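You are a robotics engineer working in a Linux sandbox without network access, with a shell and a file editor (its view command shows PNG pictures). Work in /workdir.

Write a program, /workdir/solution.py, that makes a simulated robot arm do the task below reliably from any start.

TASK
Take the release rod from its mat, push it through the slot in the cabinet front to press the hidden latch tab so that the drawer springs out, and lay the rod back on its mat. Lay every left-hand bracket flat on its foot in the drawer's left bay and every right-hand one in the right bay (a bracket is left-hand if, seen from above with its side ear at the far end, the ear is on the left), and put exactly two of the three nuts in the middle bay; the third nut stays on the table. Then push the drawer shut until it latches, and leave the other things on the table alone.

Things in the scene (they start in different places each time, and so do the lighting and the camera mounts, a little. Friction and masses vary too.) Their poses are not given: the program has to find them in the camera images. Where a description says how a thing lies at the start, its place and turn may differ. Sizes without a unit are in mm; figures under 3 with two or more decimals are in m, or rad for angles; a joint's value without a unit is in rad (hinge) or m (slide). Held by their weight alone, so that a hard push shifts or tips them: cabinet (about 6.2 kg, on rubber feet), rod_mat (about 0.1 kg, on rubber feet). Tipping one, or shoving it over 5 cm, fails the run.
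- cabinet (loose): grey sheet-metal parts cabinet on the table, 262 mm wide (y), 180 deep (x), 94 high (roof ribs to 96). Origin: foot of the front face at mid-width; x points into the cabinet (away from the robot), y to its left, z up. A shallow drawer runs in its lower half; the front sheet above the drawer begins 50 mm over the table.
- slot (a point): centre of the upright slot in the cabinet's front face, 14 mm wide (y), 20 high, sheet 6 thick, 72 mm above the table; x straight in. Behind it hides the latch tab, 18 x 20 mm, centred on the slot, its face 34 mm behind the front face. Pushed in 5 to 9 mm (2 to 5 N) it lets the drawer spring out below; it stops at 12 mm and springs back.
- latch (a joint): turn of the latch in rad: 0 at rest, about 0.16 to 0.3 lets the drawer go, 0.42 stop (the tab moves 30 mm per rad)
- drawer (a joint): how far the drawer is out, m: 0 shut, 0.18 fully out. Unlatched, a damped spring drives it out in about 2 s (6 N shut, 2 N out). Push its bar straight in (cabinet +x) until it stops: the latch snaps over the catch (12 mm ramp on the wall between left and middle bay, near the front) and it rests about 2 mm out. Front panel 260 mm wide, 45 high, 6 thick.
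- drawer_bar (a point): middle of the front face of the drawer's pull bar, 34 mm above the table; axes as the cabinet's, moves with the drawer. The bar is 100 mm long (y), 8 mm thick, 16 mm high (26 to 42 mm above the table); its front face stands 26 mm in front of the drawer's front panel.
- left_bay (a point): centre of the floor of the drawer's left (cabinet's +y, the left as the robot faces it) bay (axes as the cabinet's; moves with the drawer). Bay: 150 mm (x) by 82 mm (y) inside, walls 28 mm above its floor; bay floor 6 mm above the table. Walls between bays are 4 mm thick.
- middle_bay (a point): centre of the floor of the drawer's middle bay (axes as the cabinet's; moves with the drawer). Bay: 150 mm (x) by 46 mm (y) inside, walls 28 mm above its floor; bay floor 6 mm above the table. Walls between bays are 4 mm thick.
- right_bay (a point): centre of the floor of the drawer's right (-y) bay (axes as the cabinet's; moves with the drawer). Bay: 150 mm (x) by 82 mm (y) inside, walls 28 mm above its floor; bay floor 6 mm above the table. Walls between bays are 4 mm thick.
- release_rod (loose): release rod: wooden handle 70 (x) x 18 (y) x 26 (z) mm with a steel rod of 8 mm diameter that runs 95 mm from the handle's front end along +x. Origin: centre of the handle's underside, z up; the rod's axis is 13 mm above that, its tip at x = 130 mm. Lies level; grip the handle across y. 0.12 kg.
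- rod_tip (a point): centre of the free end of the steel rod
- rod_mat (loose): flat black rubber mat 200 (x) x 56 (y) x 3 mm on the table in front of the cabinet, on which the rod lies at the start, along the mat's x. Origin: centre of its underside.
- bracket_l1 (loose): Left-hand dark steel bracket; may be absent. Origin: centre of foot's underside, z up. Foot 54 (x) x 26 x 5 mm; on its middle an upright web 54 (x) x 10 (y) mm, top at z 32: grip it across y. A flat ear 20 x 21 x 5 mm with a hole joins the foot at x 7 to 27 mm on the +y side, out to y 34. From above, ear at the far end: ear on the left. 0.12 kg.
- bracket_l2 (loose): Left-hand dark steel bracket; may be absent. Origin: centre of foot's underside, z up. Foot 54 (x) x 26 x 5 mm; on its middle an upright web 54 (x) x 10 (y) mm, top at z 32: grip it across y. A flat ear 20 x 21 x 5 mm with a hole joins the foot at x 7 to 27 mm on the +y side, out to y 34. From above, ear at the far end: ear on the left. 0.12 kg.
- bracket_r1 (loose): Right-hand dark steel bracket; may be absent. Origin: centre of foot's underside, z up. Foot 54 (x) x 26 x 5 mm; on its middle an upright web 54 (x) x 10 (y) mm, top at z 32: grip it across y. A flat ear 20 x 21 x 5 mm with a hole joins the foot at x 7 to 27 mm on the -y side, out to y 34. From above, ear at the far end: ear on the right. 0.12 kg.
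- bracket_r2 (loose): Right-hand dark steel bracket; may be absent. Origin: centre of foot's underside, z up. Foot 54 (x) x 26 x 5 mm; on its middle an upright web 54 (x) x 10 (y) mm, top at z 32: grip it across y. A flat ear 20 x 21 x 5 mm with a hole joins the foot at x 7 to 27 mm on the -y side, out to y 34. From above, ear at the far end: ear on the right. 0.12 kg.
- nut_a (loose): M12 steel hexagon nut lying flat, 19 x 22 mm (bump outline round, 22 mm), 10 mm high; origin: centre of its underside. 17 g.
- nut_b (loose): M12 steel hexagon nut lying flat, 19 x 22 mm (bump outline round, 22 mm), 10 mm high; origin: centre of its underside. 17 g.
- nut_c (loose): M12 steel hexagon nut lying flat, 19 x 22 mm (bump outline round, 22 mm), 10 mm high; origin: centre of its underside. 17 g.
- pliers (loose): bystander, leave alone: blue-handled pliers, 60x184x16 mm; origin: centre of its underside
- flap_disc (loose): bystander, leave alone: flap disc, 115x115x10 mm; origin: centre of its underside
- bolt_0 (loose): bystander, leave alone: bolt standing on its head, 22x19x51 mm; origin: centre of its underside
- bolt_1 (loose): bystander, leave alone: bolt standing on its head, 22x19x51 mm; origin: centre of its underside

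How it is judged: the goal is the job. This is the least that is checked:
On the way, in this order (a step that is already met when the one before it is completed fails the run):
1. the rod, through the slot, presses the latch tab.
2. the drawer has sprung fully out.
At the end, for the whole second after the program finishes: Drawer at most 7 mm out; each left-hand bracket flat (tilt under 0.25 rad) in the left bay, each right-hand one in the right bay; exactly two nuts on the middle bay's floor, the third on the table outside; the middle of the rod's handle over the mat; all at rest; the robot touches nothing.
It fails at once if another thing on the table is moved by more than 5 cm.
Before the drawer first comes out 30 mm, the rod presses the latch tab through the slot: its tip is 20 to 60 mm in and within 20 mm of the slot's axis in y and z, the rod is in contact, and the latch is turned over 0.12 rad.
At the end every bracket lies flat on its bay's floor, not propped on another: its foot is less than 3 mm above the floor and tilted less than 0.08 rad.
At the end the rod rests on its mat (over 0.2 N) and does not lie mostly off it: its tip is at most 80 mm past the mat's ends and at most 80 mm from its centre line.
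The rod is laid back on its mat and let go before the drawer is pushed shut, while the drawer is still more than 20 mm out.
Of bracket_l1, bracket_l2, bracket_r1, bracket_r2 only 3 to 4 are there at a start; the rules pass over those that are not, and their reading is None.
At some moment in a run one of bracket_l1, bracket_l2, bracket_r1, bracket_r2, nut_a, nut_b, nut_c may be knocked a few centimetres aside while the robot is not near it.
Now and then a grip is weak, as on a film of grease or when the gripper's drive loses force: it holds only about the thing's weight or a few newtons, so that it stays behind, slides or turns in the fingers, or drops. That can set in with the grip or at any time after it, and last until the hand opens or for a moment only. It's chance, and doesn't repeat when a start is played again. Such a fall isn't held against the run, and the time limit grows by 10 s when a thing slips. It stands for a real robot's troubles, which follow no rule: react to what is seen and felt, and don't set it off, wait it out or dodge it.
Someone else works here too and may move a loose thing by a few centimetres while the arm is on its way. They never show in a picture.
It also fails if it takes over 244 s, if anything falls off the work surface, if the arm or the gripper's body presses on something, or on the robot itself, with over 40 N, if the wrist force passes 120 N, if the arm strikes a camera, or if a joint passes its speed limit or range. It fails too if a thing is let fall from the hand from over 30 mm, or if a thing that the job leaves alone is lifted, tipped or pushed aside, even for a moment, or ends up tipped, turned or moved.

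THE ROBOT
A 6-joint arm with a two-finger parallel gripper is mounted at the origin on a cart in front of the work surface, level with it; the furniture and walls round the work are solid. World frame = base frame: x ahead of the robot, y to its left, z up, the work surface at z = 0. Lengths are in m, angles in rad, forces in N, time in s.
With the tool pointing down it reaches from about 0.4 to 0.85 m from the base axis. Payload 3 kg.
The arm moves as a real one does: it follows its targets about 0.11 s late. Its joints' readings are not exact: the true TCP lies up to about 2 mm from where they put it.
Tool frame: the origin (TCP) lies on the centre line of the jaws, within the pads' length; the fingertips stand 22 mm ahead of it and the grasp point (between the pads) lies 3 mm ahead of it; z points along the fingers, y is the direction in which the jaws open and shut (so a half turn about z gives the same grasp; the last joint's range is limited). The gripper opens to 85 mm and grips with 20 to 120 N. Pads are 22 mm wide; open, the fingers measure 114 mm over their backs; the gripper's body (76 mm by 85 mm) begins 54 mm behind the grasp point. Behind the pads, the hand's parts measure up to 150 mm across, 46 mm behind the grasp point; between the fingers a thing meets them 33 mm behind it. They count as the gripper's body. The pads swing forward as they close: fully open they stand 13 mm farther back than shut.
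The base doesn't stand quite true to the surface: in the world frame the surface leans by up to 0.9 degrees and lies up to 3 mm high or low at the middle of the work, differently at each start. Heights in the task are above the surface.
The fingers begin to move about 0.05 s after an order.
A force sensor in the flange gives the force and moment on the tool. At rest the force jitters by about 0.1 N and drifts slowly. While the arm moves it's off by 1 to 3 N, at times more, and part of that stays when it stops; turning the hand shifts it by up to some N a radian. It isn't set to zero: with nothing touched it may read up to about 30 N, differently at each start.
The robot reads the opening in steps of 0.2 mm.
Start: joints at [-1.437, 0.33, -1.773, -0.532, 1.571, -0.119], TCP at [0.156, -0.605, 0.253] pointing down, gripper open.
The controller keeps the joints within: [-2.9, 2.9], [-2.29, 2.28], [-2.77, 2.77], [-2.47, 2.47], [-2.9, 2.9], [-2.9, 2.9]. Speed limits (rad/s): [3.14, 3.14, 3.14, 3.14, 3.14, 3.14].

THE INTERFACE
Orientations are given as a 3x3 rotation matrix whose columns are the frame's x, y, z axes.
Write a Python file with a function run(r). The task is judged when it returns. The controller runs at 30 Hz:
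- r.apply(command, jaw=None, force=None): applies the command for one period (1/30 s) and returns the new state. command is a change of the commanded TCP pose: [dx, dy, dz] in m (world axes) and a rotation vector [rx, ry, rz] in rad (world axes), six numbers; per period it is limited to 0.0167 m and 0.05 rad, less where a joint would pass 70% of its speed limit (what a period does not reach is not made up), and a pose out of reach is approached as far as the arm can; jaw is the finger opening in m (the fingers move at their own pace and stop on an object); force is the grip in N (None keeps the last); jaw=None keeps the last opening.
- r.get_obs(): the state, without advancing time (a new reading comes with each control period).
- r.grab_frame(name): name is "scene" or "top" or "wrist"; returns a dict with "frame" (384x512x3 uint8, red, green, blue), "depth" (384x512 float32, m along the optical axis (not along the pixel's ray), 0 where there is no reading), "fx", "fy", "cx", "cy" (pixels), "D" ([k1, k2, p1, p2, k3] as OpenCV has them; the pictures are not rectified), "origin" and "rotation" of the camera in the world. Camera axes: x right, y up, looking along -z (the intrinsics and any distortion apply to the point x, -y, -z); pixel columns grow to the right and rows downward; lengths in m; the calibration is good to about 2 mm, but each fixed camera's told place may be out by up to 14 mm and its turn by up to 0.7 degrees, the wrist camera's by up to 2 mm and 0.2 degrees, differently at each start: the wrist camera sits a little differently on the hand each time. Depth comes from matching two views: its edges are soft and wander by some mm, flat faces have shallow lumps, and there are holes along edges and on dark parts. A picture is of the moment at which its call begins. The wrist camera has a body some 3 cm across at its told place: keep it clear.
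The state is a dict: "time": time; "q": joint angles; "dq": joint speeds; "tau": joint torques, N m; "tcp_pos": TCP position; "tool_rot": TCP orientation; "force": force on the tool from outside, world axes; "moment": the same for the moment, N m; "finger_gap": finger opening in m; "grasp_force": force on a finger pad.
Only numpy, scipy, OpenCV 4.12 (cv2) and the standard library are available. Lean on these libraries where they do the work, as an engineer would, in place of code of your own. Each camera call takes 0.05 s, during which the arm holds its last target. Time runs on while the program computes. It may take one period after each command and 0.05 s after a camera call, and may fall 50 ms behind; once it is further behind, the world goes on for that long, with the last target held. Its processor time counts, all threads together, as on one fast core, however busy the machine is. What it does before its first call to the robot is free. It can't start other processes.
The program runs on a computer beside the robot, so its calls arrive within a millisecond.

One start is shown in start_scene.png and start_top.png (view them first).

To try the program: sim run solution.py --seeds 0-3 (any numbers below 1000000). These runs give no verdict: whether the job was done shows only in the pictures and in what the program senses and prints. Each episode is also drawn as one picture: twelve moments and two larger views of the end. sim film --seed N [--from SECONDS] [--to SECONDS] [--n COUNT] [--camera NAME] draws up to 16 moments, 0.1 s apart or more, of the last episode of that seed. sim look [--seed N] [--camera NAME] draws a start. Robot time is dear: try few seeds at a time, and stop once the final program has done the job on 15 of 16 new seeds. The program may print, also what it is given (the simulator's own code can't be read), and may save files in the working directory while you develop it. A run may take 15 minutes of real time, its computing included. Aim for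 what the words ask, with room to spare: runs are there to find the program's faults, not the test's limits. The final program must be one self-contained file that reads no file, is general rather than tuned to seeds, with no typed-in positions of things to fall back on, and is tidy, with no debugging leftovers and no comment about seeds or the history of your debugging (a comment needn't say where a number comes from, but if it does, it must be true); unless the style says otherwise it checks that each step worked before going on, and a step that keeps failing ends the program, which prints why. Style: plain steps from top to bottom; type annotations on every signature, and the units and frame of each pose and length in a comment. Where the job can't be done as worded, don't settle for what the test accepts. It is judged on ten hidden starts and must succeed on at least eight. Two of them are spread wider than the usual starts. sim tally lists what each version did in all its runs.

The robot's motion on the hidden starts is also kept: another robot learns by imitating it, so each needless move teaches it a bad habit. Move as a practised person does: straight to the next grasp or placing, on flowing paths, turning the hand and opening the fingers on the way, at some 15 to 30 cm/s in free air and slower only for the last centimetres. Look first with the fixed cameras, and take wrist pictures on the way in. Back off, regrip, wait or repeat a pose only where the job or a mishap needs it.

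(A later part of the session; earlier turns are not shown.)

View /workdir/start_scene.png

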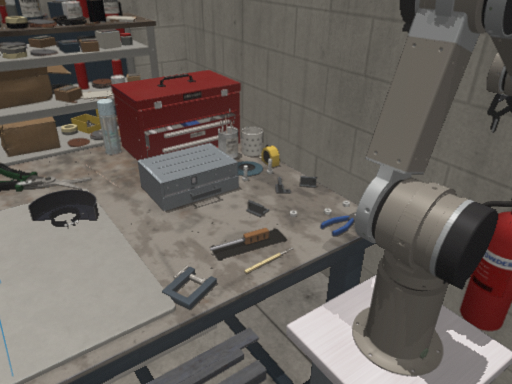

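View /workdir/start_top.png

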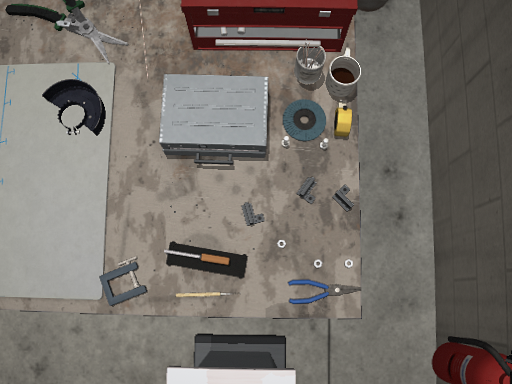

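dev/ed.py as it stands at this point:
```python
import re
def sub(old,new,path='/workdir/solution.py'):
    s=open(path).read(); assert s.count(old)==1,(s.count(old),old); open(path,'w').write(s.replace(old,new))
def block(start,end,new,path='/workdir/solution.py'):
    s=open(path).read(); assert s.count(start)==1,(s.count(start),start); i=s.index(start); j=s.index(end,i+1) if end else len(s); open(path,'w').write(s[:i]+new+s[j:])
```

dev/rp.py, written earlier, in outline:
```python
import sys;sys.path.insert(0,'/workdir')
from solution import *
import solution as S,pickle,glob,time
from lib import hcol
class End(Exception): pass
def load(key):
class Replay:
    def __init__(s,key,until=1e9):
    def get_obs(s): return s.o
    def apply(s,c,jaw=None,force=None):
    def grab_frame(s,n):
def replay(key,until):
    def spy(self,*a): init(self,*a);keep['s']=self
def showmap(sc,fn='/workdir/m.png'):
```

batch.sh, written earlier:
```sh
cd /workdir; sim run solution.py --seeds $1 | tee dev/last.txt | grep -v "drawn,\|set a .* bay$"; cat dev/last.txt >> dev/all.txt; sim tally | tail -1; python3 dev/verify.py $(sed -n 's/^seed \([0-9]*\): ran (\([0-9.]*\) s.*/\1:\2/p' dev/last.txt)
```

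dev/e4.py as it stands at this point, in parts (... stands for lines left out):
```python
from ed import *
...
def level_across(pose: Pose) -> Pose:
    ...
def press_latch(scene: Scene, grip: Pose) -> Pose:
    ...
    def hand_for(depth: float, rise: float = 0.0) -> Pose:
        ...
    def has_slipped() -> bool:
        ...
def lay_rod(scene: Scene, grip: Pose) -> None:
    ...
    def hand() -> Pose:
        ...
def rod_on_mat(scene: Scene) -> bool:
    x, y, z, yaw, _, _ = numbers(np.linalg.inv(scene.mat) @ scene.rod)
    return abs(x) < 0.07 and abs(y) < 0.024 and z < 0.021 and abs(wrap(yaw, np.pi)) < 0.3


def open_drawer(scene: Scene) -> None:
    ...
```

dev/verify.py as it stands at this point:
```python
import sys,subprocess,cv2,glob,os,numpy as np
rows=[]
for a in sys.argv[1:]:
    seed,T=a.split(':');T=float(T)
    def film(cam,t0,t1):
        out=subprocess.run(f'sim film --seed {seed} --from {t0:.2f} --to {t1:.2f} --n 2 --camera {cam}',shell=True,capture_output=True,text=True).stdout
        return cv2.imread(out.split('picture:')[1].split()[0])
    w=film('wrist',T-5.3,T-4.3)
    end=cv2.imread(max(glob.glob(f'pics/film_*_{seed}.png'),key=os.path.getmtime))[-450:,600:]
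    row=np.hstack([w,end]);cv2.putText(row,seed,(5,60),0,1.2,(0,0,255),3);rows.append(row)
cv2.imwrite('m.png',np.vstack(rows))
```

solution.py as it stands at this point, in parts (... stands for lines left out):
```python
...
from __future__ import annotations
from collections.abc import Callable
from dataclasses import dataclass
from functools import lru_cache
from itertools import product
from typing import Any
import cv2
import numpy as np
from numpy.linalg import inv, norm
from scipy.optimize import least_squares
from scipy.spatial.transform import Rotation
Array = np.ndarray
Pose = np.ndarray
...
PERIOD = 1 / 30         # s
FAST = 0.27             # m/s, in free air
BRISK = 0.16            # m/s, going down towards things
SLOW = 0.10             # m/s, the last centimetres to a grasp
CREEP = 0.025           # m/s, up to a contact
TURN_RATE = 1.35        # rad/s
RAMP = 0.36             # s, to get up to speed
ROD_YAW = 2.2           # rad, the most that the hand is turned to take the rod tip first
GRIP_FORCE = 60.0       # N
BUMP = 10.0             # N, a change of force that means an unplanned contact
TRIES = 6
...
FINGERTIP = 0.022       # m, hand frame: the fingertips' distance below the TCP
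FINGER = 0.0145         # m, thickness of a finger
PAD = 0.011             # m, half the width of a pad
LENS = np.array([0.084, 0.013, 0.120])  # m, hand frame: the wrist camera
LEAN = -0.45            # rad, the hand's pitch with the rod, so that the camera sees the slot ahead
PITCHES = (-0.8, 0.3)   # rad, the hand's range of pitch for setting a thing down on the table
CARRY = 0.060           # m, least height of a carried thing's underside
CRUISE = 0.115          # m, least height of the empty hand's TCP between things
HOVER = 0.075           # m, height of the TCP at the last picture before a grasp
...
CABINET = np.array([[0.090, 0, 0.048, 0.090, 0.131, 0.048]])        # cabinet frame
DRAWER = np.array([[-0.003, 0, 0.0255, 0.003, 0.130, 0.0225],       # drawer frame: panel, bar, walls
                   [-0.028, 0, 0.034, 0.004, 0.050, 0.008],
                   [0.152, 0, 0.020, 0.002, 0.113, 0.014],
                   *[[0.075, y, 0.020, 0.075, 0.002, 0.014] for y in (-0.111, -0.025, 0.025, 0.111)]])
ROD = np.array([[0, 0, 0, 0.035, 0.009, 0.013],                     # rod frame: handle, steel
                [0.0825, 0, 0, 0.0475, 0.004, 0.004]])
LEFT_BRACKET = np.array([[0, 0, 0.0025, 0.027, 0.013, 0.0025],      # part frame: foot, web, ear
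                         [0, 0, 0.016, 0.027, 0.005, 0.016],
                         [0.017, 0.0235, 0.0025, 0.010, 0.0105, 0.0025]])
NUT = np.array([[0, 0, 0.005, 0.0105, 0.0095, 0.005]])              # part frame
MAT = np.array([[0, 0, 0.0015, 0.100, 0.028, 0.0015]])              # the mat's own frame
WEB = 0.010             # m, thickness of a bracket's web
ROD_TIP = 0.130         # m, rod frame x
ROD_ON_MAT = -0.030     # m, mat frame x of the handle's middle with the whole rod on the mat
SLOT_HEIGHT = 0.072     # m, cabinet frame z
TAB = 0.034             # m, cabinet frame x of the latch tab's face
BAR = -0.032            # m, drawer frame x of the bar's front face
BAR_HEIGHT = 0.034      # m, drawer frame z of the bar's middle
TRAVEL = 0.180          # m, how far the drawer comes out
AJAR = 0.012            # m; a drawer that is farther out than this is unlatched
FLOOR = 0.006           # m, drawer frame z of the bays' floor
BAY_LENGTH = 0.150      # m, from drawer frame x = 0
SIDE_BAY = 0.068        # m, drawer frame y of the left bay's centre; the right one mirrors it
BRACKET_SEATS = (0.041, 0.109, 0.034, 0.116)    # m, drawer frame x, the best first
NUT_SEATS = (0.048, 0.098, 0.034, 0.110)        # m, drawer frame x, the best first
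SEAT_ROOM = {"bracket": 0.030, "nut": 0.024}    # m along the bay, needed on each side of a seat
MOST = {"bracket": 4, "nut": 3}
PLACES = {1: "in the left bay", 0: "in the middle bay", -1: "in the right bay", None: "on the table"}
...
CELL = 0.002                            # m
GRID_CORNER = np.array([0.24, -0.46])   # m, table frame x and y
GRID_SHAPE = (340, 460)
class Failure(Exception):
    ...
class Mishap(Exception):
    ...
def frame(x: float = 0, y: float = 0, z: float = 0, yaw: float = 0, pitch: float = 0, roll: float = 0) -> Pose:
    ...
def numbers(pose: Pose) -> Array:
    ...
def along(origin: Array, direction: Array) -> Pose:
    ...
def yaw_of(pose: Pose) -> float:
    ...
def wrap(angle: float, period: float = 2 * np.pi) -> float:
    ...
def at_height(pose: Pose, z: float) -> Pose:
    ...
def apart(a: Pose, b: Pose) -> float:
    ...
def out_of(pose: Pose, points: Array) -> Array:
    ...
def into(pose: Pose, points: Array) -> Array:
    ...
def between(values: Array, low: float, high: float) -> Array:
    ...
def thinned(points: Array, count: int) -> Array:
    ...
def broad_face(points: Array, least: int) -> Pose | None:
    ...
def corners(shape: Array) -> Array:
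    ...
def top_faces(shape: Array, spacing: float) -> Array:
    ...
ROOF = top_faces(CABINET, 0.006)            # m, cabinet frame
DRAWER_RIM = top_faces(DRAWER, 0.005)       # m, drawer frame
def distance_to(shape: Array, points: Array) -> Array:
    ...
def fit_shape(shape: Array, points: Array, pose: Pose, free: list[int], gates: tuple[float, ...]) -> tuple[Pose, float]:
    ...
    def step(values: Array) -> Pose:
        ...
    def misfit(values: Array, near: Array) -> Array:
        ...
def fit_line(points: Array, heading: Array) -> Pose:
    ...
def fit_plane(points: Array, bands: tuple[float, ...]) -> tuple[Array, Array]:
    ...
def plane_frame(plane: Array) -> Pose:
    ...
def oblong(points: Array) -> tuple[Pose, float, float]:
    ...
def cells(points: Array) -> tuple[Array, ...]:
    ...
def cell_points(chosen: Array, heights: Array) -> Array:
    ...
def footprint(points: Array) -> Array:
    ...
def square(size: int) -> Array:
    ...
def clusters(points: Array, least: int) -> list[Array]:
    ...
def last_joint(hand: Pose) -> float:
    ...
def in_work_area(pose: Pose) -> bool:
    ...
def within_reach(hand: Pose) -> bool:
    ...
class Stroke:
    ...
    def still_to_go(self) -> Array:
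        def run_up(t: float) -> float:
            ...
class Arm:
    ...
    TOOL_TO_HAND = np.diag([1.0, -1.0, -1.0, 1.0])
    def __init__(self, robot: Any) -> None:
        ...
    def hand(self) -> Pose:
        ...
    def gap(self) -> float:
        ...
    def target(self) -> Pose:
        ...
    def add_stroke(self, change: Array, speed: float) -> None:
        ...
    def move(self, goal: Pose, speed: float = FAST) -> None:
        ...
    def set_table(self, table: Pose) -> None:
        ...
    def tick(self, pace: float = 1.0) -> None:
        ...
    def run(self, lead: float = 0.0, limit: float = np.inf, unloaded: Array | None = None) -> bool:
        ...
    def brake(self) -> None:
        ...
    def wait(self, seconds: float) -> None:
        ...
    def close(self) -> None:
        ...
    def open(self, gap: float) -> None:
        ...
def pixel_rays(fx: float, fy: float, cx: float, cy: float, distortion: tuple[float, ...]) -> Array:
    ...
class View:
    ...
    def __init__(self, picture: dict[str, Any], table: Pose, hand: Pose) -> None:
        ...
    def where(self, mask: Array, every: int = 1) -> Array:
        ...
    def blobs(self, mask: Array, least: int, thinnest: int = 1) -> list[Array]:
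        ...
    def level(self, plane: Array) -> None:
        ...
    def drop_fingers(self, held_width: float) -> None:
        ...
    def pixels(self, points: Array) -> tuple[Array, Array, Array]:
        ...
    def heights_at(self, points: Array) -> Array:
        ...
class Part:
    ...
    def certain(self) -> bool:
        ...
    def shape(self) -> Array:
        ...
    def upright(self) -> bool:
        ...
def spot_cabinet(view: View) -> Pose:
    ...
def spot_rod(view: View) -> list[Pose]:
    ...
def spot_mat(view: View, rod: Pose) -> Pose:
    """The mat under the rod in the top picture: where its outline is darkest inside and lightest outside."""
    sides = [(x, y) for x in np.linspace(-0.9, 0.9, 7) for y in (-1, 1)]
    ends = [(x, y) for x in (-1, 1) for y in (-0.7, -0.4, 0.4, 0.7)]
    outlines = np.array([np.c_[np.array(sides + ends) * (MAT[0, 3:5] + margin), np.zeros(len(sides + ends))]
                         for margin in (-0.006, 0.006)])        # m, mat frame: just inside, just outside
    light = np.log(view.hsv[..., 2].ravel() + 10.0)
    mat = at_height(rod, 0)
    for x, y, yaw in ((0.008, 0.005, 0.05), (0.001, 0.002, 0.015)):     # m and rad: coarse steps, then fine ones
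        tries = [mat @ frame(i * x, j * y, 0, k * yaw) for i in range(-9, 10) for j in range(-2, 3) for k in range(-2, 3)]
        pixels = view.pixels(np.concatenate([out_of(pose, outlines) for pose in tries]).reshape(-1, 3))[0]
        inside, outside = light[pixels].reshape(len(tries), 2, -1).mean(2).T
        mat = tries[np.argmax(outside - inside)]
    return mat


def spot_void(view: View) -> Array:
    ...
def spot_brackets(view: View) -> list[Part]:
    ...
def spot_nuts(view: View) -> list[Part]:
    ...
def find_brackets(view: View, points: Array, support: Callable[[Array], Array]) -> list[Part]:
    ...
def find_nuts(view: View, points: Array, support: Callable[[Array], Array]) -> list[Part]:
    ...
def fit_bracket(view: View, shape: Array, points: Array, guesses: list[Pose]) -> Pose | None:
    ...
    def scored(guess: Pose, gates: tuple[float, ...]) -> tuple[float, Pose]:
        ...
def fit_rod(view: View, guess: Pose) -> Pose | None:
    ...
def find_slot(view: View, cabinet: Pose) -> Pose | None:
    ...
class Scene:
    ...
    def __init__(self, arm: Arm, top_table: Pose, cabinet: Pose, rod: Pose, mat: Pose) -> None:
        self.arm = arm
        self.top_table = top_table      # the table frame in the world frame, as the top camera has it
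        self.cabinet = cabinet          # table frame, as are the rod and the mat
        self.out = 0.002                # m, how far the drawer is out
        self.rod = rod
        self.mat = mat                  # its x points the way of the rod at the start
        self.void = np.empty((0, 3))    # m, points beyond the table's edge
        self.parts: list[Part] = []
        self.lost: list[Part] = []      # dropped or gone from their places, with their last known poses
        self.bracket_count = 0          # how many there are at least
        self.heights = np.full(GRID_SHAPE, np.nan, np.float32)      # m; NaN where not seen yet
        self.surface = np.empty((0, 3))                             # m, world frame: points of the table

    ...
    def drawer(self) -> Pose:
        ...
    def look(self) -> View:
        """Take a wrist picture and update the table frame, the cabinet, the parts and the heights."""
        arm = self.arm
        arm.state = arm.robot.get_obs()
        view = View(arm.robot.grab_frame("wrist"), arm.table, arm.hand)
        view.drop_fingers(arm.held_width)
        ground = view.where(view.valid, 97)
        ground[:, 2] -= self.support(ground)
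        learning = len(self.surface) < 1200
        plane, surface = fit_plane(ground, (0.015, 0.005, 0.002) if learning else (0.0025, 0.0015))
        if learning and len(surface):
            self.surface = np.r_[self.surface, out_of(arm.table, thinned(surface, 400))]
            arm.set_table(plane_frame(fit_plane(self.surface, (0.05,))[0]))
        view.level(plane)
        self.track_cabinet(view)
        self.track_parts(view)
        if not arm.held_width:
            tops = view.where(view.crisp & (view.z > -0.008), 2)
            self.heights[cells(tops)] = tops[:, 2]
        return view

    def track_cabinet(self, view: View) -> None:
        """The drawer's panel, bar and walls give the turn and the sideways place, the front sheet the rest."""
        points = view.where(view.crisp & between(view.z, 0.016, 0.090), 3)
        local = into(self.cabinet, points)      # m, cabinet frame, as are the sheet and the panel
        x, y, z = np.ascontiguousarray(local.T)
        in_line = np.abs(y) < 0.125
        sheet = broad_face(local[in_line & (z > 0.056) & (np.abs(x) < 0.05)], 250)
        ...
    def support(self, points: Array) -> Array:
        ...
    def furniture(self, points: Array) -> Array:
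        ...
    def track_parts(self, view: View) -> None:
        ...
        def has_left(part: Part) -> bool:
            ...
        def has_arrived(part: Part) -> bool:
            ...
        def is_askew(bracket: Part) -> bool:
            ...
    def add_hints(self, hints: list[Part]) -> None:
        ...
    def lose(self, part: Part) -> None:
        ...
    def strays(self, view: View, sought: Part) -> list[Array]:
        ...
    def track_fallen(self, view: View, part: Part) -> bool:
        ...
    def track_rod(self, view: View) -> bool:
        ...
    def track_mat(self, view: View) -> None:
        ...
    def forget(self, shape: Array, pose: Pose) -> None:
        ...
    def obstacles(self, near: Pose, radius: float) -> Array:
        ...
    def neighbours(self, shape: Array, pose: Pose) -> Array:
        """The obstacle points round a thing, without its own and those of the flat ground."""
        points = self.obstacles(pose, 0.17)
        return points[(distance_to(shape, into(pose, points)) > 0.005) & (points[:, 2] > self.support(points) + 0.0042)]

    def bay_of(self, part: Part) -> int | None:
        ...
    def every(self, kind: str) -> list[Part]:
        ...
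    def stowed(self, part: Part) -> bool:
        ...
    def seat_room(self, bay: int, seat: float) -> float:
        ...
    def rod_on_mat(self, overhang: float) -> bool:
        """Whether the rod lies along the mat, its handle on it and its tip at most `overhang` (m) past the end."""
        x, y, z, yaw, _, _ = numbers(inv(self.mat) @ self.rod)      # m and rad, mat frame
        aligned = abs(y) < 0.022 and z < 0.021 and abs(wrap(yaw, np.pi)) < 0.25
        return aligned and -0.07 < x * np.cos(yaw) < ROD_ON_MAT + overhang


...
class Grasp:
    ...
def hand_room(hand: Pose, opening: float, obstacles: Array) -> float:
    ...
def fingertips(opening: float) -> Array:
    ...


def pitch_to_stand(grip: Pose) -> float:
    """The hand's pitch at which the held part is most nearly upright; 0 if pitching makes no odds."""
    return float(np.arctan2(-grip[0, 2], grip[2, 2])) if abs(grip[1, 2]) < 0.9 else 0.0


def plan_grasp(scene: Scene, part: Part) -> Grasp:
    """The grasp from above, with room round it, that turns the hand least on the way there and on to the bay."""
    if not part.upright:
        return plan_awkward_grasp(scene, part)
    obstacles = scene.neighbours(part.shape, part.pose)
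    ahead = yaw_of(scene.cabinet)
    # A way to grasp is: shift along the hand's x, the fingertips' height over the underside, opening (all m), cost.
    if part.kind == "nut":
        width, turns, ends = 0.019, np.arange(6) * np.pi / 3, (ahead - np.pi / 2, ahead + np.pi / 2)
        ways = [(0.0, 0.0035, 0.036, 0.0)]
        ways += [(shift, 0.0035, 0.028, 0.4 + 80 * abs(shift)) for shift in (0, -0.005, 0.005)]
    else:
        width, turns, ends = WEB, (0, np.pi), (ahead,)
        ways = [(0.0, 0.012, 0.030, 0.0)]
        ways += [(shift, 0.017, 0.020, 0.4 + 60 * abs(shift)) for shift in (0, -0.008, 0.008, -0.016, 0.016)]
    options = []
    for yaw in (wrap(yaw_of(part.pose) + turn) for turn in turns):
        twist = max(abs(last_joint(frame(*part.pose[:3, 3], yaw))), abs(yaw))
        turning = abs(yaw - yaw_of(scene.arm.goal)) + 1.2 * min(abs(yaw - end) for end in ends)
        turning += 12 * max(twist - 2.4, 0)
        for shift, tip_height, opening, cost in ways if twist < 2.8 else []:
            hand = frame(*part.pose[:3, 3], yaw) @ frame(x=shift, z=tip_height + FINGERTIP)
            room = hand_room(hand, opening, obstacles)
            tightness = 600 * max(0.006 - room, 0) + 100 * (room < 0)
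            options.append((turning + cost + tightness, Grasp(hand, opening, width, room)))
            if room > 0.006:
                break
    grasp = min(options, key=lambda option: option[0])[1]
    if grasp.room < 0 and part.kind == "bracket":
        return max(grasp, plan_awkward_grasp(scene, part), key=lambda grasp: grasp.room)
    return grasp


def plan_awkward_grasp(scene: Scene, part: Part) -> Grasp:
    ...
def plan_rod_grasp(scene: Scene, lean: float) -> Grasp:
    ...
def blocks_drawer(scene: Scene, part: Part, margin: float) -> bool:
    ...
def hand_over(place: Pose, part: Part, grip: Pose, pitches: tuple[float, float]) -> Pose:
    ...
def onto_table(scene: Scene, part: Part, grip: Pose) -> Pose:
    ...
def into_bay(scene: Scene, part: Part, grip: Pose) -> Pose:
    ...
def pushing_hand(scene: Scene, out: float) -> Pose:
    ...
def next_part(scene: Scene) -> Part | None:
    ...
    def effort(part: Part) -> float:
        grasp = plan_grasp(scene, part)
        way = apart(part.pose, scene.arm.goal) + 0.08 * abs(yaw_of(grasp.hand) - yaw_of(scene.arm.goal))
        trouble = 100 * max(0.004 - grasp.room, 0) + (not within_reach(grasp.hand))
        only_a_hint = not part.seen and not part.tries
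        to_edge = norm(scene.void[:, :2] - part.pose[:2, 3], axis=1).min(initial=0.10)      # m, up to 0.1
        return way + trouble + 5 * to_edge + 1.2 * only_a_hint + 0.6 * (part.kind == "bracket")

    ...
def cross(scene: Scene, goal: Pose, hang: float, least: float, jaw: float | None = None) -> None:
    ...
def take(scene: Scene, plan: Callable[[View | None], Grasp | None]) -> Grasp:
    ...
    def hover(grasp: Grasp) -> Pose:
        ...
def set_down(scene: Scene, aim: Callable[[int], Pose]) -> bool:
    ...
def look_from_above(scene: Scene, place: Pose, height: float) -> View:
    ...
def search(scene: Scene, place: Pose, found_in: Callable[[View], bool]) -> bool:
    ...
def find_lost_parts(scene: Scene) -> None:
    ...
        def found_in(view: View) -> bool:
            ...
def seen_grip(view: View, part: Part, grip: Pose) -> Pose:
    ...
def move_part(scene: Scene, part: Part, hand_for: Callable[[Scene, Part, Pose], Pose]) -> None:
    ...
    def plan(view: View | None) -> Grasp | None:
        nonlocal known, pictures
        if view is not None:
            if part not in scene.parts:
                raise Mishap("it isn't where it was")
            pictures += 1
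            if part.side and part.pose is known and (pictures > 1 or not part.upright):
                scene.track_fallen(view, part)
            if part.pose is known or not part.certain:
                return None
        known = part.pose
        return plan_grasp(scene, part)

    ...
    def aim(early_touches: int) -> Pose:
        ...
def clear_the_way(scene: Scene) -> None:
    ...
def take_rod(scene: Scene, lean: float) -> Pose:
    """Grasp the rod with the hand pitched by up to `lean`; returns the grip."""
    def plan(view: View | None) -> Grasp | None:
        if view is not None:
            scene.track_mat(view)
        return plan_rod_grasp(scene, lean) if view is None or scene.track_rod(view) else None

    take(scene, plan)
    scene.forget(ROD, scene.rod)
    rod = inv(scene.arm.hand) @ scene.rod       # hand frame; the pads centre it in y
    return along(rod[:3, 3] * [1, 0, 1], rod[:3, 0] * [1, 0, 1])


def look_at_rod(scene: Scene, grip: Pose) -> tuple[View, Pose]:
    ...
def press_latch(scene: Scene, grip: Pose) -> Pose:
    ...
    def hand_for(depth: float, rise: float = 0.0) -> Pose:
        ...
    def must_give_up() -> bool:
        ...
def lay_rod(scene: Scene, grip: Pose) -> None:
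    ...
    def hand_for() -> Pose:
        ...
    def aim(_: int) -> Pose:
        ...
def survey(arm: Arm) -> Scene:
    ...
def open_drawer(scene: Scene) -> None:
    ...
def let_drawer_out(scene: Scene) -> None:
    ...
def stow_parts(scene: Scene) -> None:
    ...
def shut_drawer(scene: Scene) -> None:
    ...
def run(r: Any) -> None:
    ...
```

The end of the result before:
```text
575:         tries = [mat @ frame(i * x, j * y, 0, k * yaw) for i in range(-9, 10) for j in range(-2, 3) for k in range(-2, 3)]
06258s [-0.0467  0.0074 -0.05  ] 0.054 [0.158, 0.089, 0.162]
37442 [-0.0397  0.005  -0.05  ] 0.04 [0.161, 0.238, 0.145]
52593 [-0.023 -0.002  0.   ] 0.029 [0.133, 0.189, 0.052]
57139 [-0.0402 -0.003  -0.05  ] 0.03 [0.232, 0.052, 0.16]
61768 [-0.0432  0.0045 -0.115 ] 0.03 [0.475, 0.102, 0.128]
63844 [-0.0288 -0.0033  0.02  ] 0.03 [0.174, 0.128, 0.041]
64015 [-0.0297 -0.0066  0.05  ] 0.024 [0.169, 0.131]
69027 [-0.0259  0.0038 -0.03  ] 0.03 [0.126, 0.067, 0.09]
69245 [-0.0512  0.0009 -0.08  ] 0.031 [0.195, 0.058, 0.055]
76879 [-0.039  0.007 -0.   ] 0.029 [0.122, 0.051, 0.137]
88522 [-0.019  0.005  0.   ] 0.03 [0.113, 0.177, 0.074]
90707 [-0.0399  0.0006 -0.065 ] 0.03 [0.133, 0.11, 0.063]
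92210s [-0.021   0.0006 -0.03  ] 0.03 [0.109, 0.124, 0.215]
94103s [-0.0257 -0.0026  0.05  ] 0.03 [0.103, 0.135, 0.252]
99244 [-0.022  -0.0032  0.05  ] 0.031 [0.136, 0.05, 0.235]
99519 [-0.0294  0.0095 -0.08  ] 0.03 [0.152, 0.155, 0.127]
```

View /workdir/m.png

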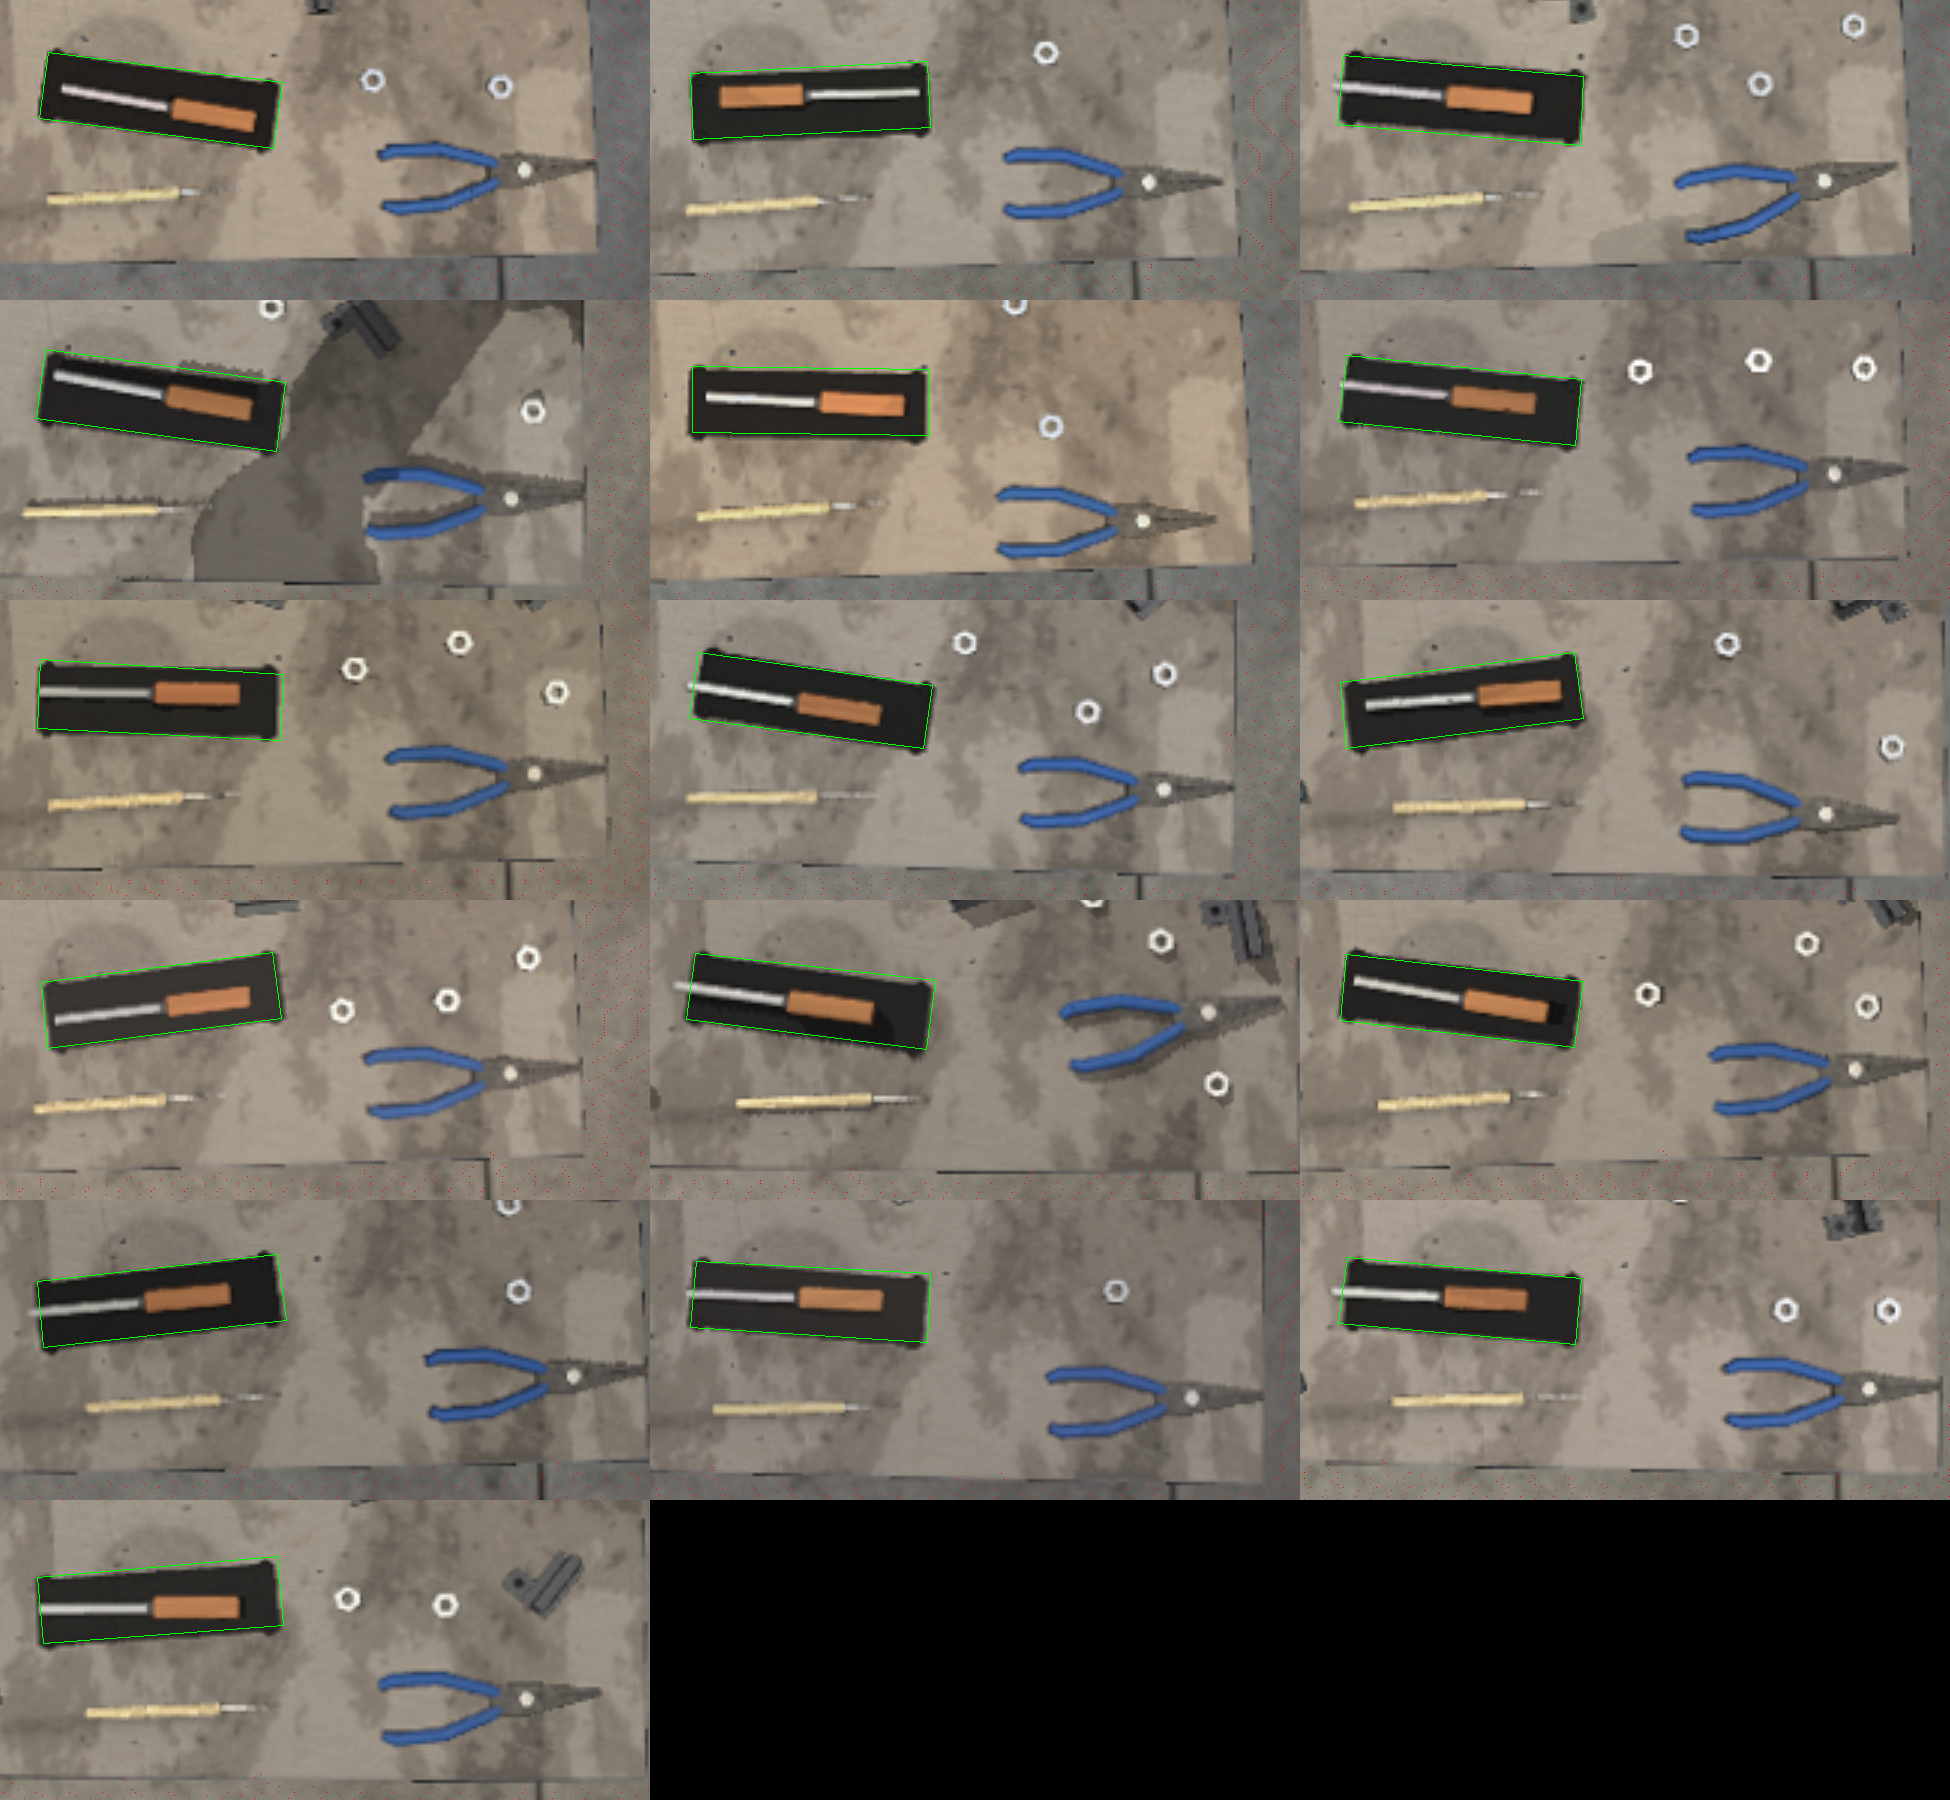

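```bash
cd /workdir/dev && cat > e20.py <<'E'
from ed import *
sub('''        tries = [mat @ frame(i * x, j * y, 0, k * yaw) for i in range(-9, 10) for j in range(-2, 3) for k in range(-2, 3)]
''','''        steps = product(range(-9, 10), range(-3, 4), range(-3, 4))
        tries = [mat @ frame(i * x, j * y, 0, k * yaw) for i, j, k in steps]
''')
sub("abs(wrap(yaw, np.pi)) < 0.25","abs(wrap(yaw, np.pi)) < 0.3")
sub("        self.mat = mat                  # its x points the way of the rod at the start\n","        self.mat = mat\n")
sub('''    scene.forget(ROD, scene.rod)
''','''    scene.forget(ROD, scene.rod)
    if scene.mat[:3, 0] @ scene.arm.hand[:3, 0] < 0:    # the mat is alike both ways round; its x is to be the hand's
        scene.mat = scene.mat @ frame(yaw=np.pi)
''')
E
python3 e20.py; awk 'length>120 {print NR": "$0}' ../solution.py; cd ..; python3 - <<'E'
s=open('dev/verify.py').read()
s=s.replace("w=film('wrist',T-5.3,T-4.3)","w=np.hstack([film('wrist',T-5.3,T-4.3),film('top',T-12,T-8.3)[:,600:][150:375,150:450].repeat(2,0).repeat(2,1)[:,:450]])")
s=s.replace("[-450:,600:]","[-450:,700:1100]")
open('dev/verify.py','w').write(s)
E
bash dev/batch.sh 206-207
```

View /workdir/m.png

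```text
seed 206: ran (56.6 s, 0.13 s of it while the program computed)
  peaks (forces smoothed over 0.04 s; joint_speed as a share of its limit): {'wrist_N': 23.71, 'joint_speed': 0.55}; upsets: ['cabinet was moved 22 mm at 7.1 s']
  printed:
    found 4 brackets and 3 nuts
    the drawer is open and the rod is back on its mat
    set a bracket down on the table
    4 brackets and 2 nuts are seen flat in their bays
    the drawer has latched, 1 mm out
    done
seed 207: ran (52.94 s, 0.23 s of it while the program computed)
  peaks (forces smoothed over 0.04 s; joint_speed as a share of its limit): {'wrist_N': 31.39, 'joint_speed': 0.54}; upsets: ['cabinet was moved 16 mm at 4.5 s', 'nut_a knocked at 42.2 s']
  printed:
    found 4 brackets and 3 nuts
    the drawer is open and the rod is back on its mat
    4 brackets and 2 nuts are seen flat in their bays
    the drawer has latched, 2 mm out
    done
2 run
version 16, solution.py as it stands: 2 runs, on seeds 206-207; peak wrist force 31 N, highest fall 0 mm, largest shift of a thing to be left alone 0 mm
```

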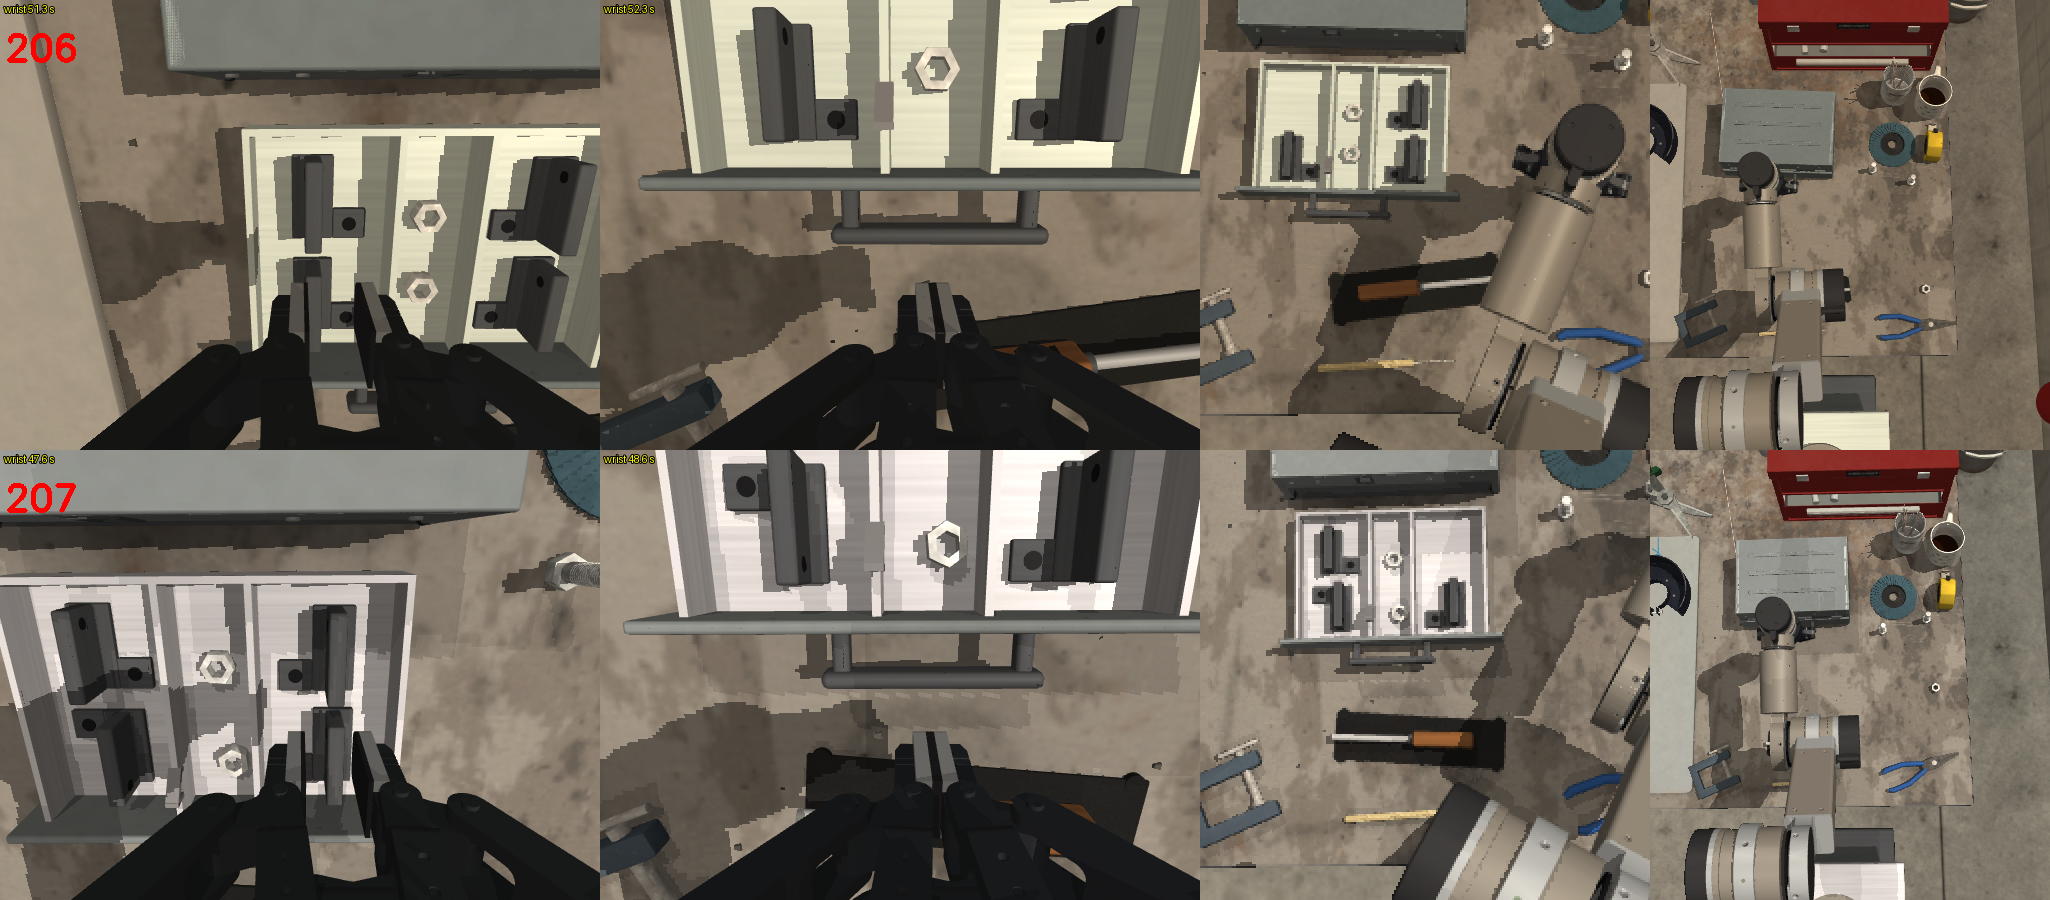

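```bash
cd /workdir && sed -n '/seed 206: ran/,/done/p' dev/last.txt | tail -11; sim film --seed 206 --from 22 --to 50 --n 16 --camera wrist; cp pics/$(ls -t pics | head -1) m3.png
```

View /workdir/m3.png

```text
    the drawer is open and the rod is back on its mat
    set a nut down in the middle bay
    set a nut down in the middle bay
    set a bracket down in the left bay
    set a bracket down in the right bay
    set a bracket down in the right bay
    set a bracket down on the table
    set a bracket down in the left bay
    4 brackets and 2 nuts are seen flat in their bays
    the drawer has latched, 1 mm out
    done
picture: /workdir/pics/part_31_206.png
```

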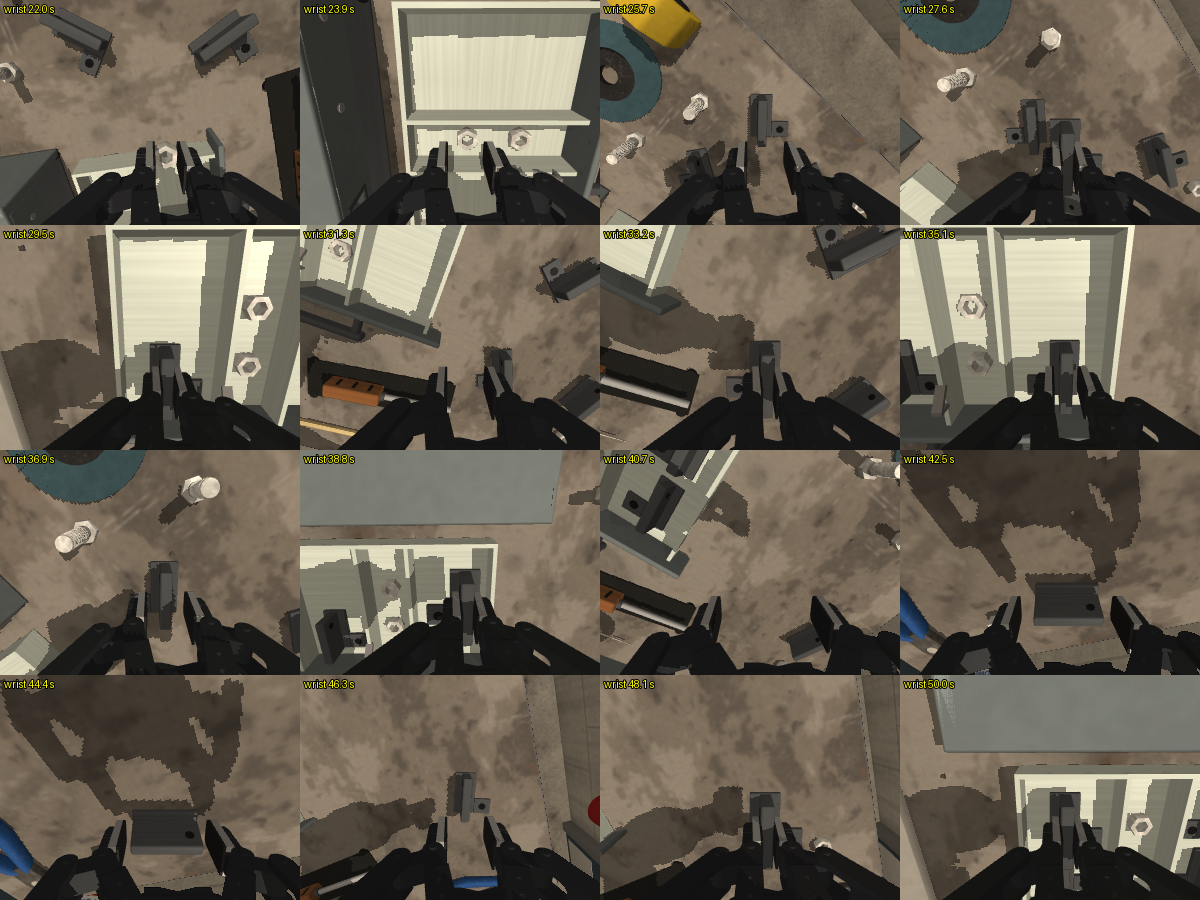

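```bash
cd /workdir/dev && cat > t13.py <<'E'
from rp import *
import sys
S.print=lambda *a:None
keys=[fn[10:-4] for fn in sorted(glob.glob('../data/r_*.pkl'))]
for key in keys:
    log,fr=load(key)
    if len(fr)<4: continue
    r=Replay(key);sc=survey(Arm(r));arm=sc.arm;was=0;out=[];T=0
    for k in range(3,len(fr)):
        if fr[k][0]=='top': continue
        o=fr[k][1];r.o=o;r.k=k;arm.held_width=o['finger_gap'] if o['grasp_force']>0.5 else 0
        if arm.held_width and not was:
            t=max(x['time'] for c,j,x in log if x['time']<o['time'] and x['grasp_force']<0.5);arm.state=next(x for c,j,x in log if x['time']==t)
            for p in list(sc.parts):
                if apart(p.pose,arm.hand)<0.02: sc.parts.remove(p);sc.forget(p.shape,p.pose)
        was=arm.held_width
        t=time.process_time();sc.look();T+=time.process_time()-t;arm.goal=arm.hand
        for p in sc.parts:
            if p.kind=='bracket' and p.certain and sc.bay_of(p) is None and p.upright:
                hand=p.pose@frame(z=0.012+FINGERTIP);ob=sc.neighbours(p.shape,p.pose);room=hand_room(hand,0.03,ob)
                if room<0.006:
                    l=into(p.pose,ob);l=l[(abs(l[:,0])<0.02)&(abs(l[:,1])<0.033)&(l[:,2]>0.01)]
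                    out.append(f"   {k} {p.pose[:2,3].round(3)} room {room:.4f} n={len(l)} {l.mean(0).round(3) if len(l) else ''}")
    print(key,len(out),'look',round(T/len(fr),4));print('\n'.join(out[:2]+out[2:][-2:]))
E
python3 t13.py | grep -v '^$'
```

```text
06258s 7 look 0.0168
   3 [ 0.512 -0.094] room 0.0035 n=3 [0.017 0.01  0.028]
   4 [ 0.512 -0.094] room 0.0035 n=3 [0.017 0.01  0.028]
   8 [ 0.512 -0.094] room 0.0035 n=3 [0.017 0.01  0.028]
   9 [ 0.512 -0.094] room 0.0035 n=3 [0.017 0.01  0.028]
37442 9 look 0.0167
   3 [ 0.574 -0.203] room -0.0014 n=1 [ 0.011 -0.01   0.017]
   4 [ 0.574 -0.203] room -0.0014 n=1 [ 0.011 -0.01   0.017]
   10 [ 0.574 -0.203] room -0.0014 n=1 [ 0.011 -0.01   0.017]
   11 [ 0.574 -0.203] room -0.0014 n=1 [ 0.011 -0.01   0.017]
52593 0 look 0.0144
57139 0 look 0.0197
61768 0 look 0.032
63844 2 look 0.0144
   3 [ 0.615 -0.036] room -0.0056 n=0 
   4 [ 0.615 -0.035] room -0.0058 n=0 
64015 0 look 0.0184
69027 7 look 0.0161
   19 [ 0.684 -0.237] room -0.0154 n=32 [-0.002 -0.025  0.05 ]
   20 [ 0.684 -0.237] room -0.0154 n=32 [-0.002 -0.025  0.05 ]
   24 [ 0.684 -0.238] room -0.0141 n=27 [-0.004 -0.025  0.046]
   25 [ 0.684 -0.239] room -0.0136 n=34 [-0.004 -0.025  0.046]
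69245 2 look 0.0176
   7 [ 0.643 -0.069] room -0.0046 n=0 
   8 [ 0.643 -0.069] room -0.0048 n=0 
76879 0 look 0.0143
88522 0 look 0.0175
90707 0 look 0.0198
92210s 14 look 0.0148
   24 [ 0.568 -0.254] room -0.0012 n=5 [-0.015  0.011  0.031]
   25 [ 0.569 -0.254] room 0.0005 n=3 [-0.016  0.011  0.031]
   36 [ 0.569 -0.254] room 0.0005 n=3 [-0.016  0.011  0.031]
   37 [ 0.569 -0.254] room 0.0005 n=3 [-0.016  0.011  0.031]
94103s 2 look 0.0168
   17 [ 0.583 -0.052] room -0.0016 n=9 [0.006 0.027 0.019]
   18 [ 0.583 -0.052] room -0.0016 n=9 [0.006 0.027 0.019]
99244 0 look 0.0161
99519 0 look 0.0149
```

```bash
cd /workdir/dev && cat > e21.py <<'E'
from ed import *
sub('''        if not arm.held_width:
            tops = view.where(view.crisp & (view.z > -0.008), 2)
            self.heights[cells(tops)] = tops[:, 2]
        return view
''','''        if not arm.held_width:
            self.track_heights(view)
        return view

    def track_heights(self, view: View) -> None:
        """Take off the height map what the camera now sees through, and enter what it sees."""
        old = cell_points(between(self.heights, 0.008, 0.060), self.heights)     # m
        if len(old):
            self.heights[cells(old[view.heights_at(old) < old[:, 2] - 0.006])] = np.nan
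        tops = view.where(view.crisp & (view.z > -0.008), 2)
        self.heights[cells(tops)] = tops[:, 2]
''')
sub('''        return points[(distance_to(shape, into(pose, points)) > 0.005) & (points[:, 2] > self.support(points) + 0.0042)]
''','''        own = distance_to(shape, into(pose, points)) < 0.007    # m, as far as pictures from afar may be out
        return points[~own & (points[:, 2] > self.support(points) + 0.0042)]
''')
sub('''def plan_grasp(scene: Scene, part: Part) -> Grasp:
    """The grasp from above, with room round it, that turns the hand least on the way there and on to the bay."""
''','''def plan_grasp(scene: Scene, part: Part, in_sight: bool) -> Grasp:
    """The grasp from above, with room round it, that turns the hand least on the way there and on to the bay.

    An upright bracket is taken in another way only if it is in sight and is seen to be hemmed in.
    """
''')
sub('''    if grasp.room < 0 and part.kind == "bracket":''','''    if grasp.room < 0 and part.kind == "bracket" and in_sight:''')
sub("        grasp = plan_grasp(scene, part)\n","        grasp = plan_grasp(scene, part, in_sight=False)\n")
sub("        return plan_grasp(scene, part)\n","        return plan_grasp(scene, part, in_sight=pictures > 0 and part.certain)\n")
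E
python3 e21.py; awk 'length>120 {print NR": "$0}' ../solution.py; python3 t13.py | grep -v '^$'
```

```text
06258s 0 look 0.0187
37442 0 look 0.0175
52593 0 look 0.0168
57139 0 look 0.0151
61768 0 look 0.0299
63844 2 look 0.0197
   3 [ 0.615 -0.036] room -0.0056 n=0 
   4 [ 0.615 -0.035] room -0.0058 n=0 
64015 0 look 0.0162
69027 7 look 0.0149
   19 [ 0.684 -0.237] room -0.0154 n=32 [-0.002 -0.025  0.05 ]
   20 [ 0.684 -0.237] room -0.0154 n=32 [-0.002 -0.025  0.05 ]
   24 [ 0.684 -0.238] room -0.0134 n=24 [-0.004 -0.025  0.044]
   25 [ 0.684 -0.239] room -0.0136 n=34 [-0.004 -0.025  0.046]
69245 2 look 0.0153
   7 [ 0.643 -0.069] room -0.0046 n=0 
   8 [ 0.643 -0.069] room -0.0048 n=0 
76879 0 look 0.013
88522 0 look 0.0132
90707 0 look 0.0198
92210s 0 look 0.0205
94103s 2 look 0.0179
   17 [ 0.583 -0.052] room -0.0016 n=9 [0.006 0.027 0.019]
   18 [ 0.583 -0.052] room -0.0016 n=9 [0.006 0.027 0.019]
99244 0 look 0.0187
99519 0 look 0.0166
```

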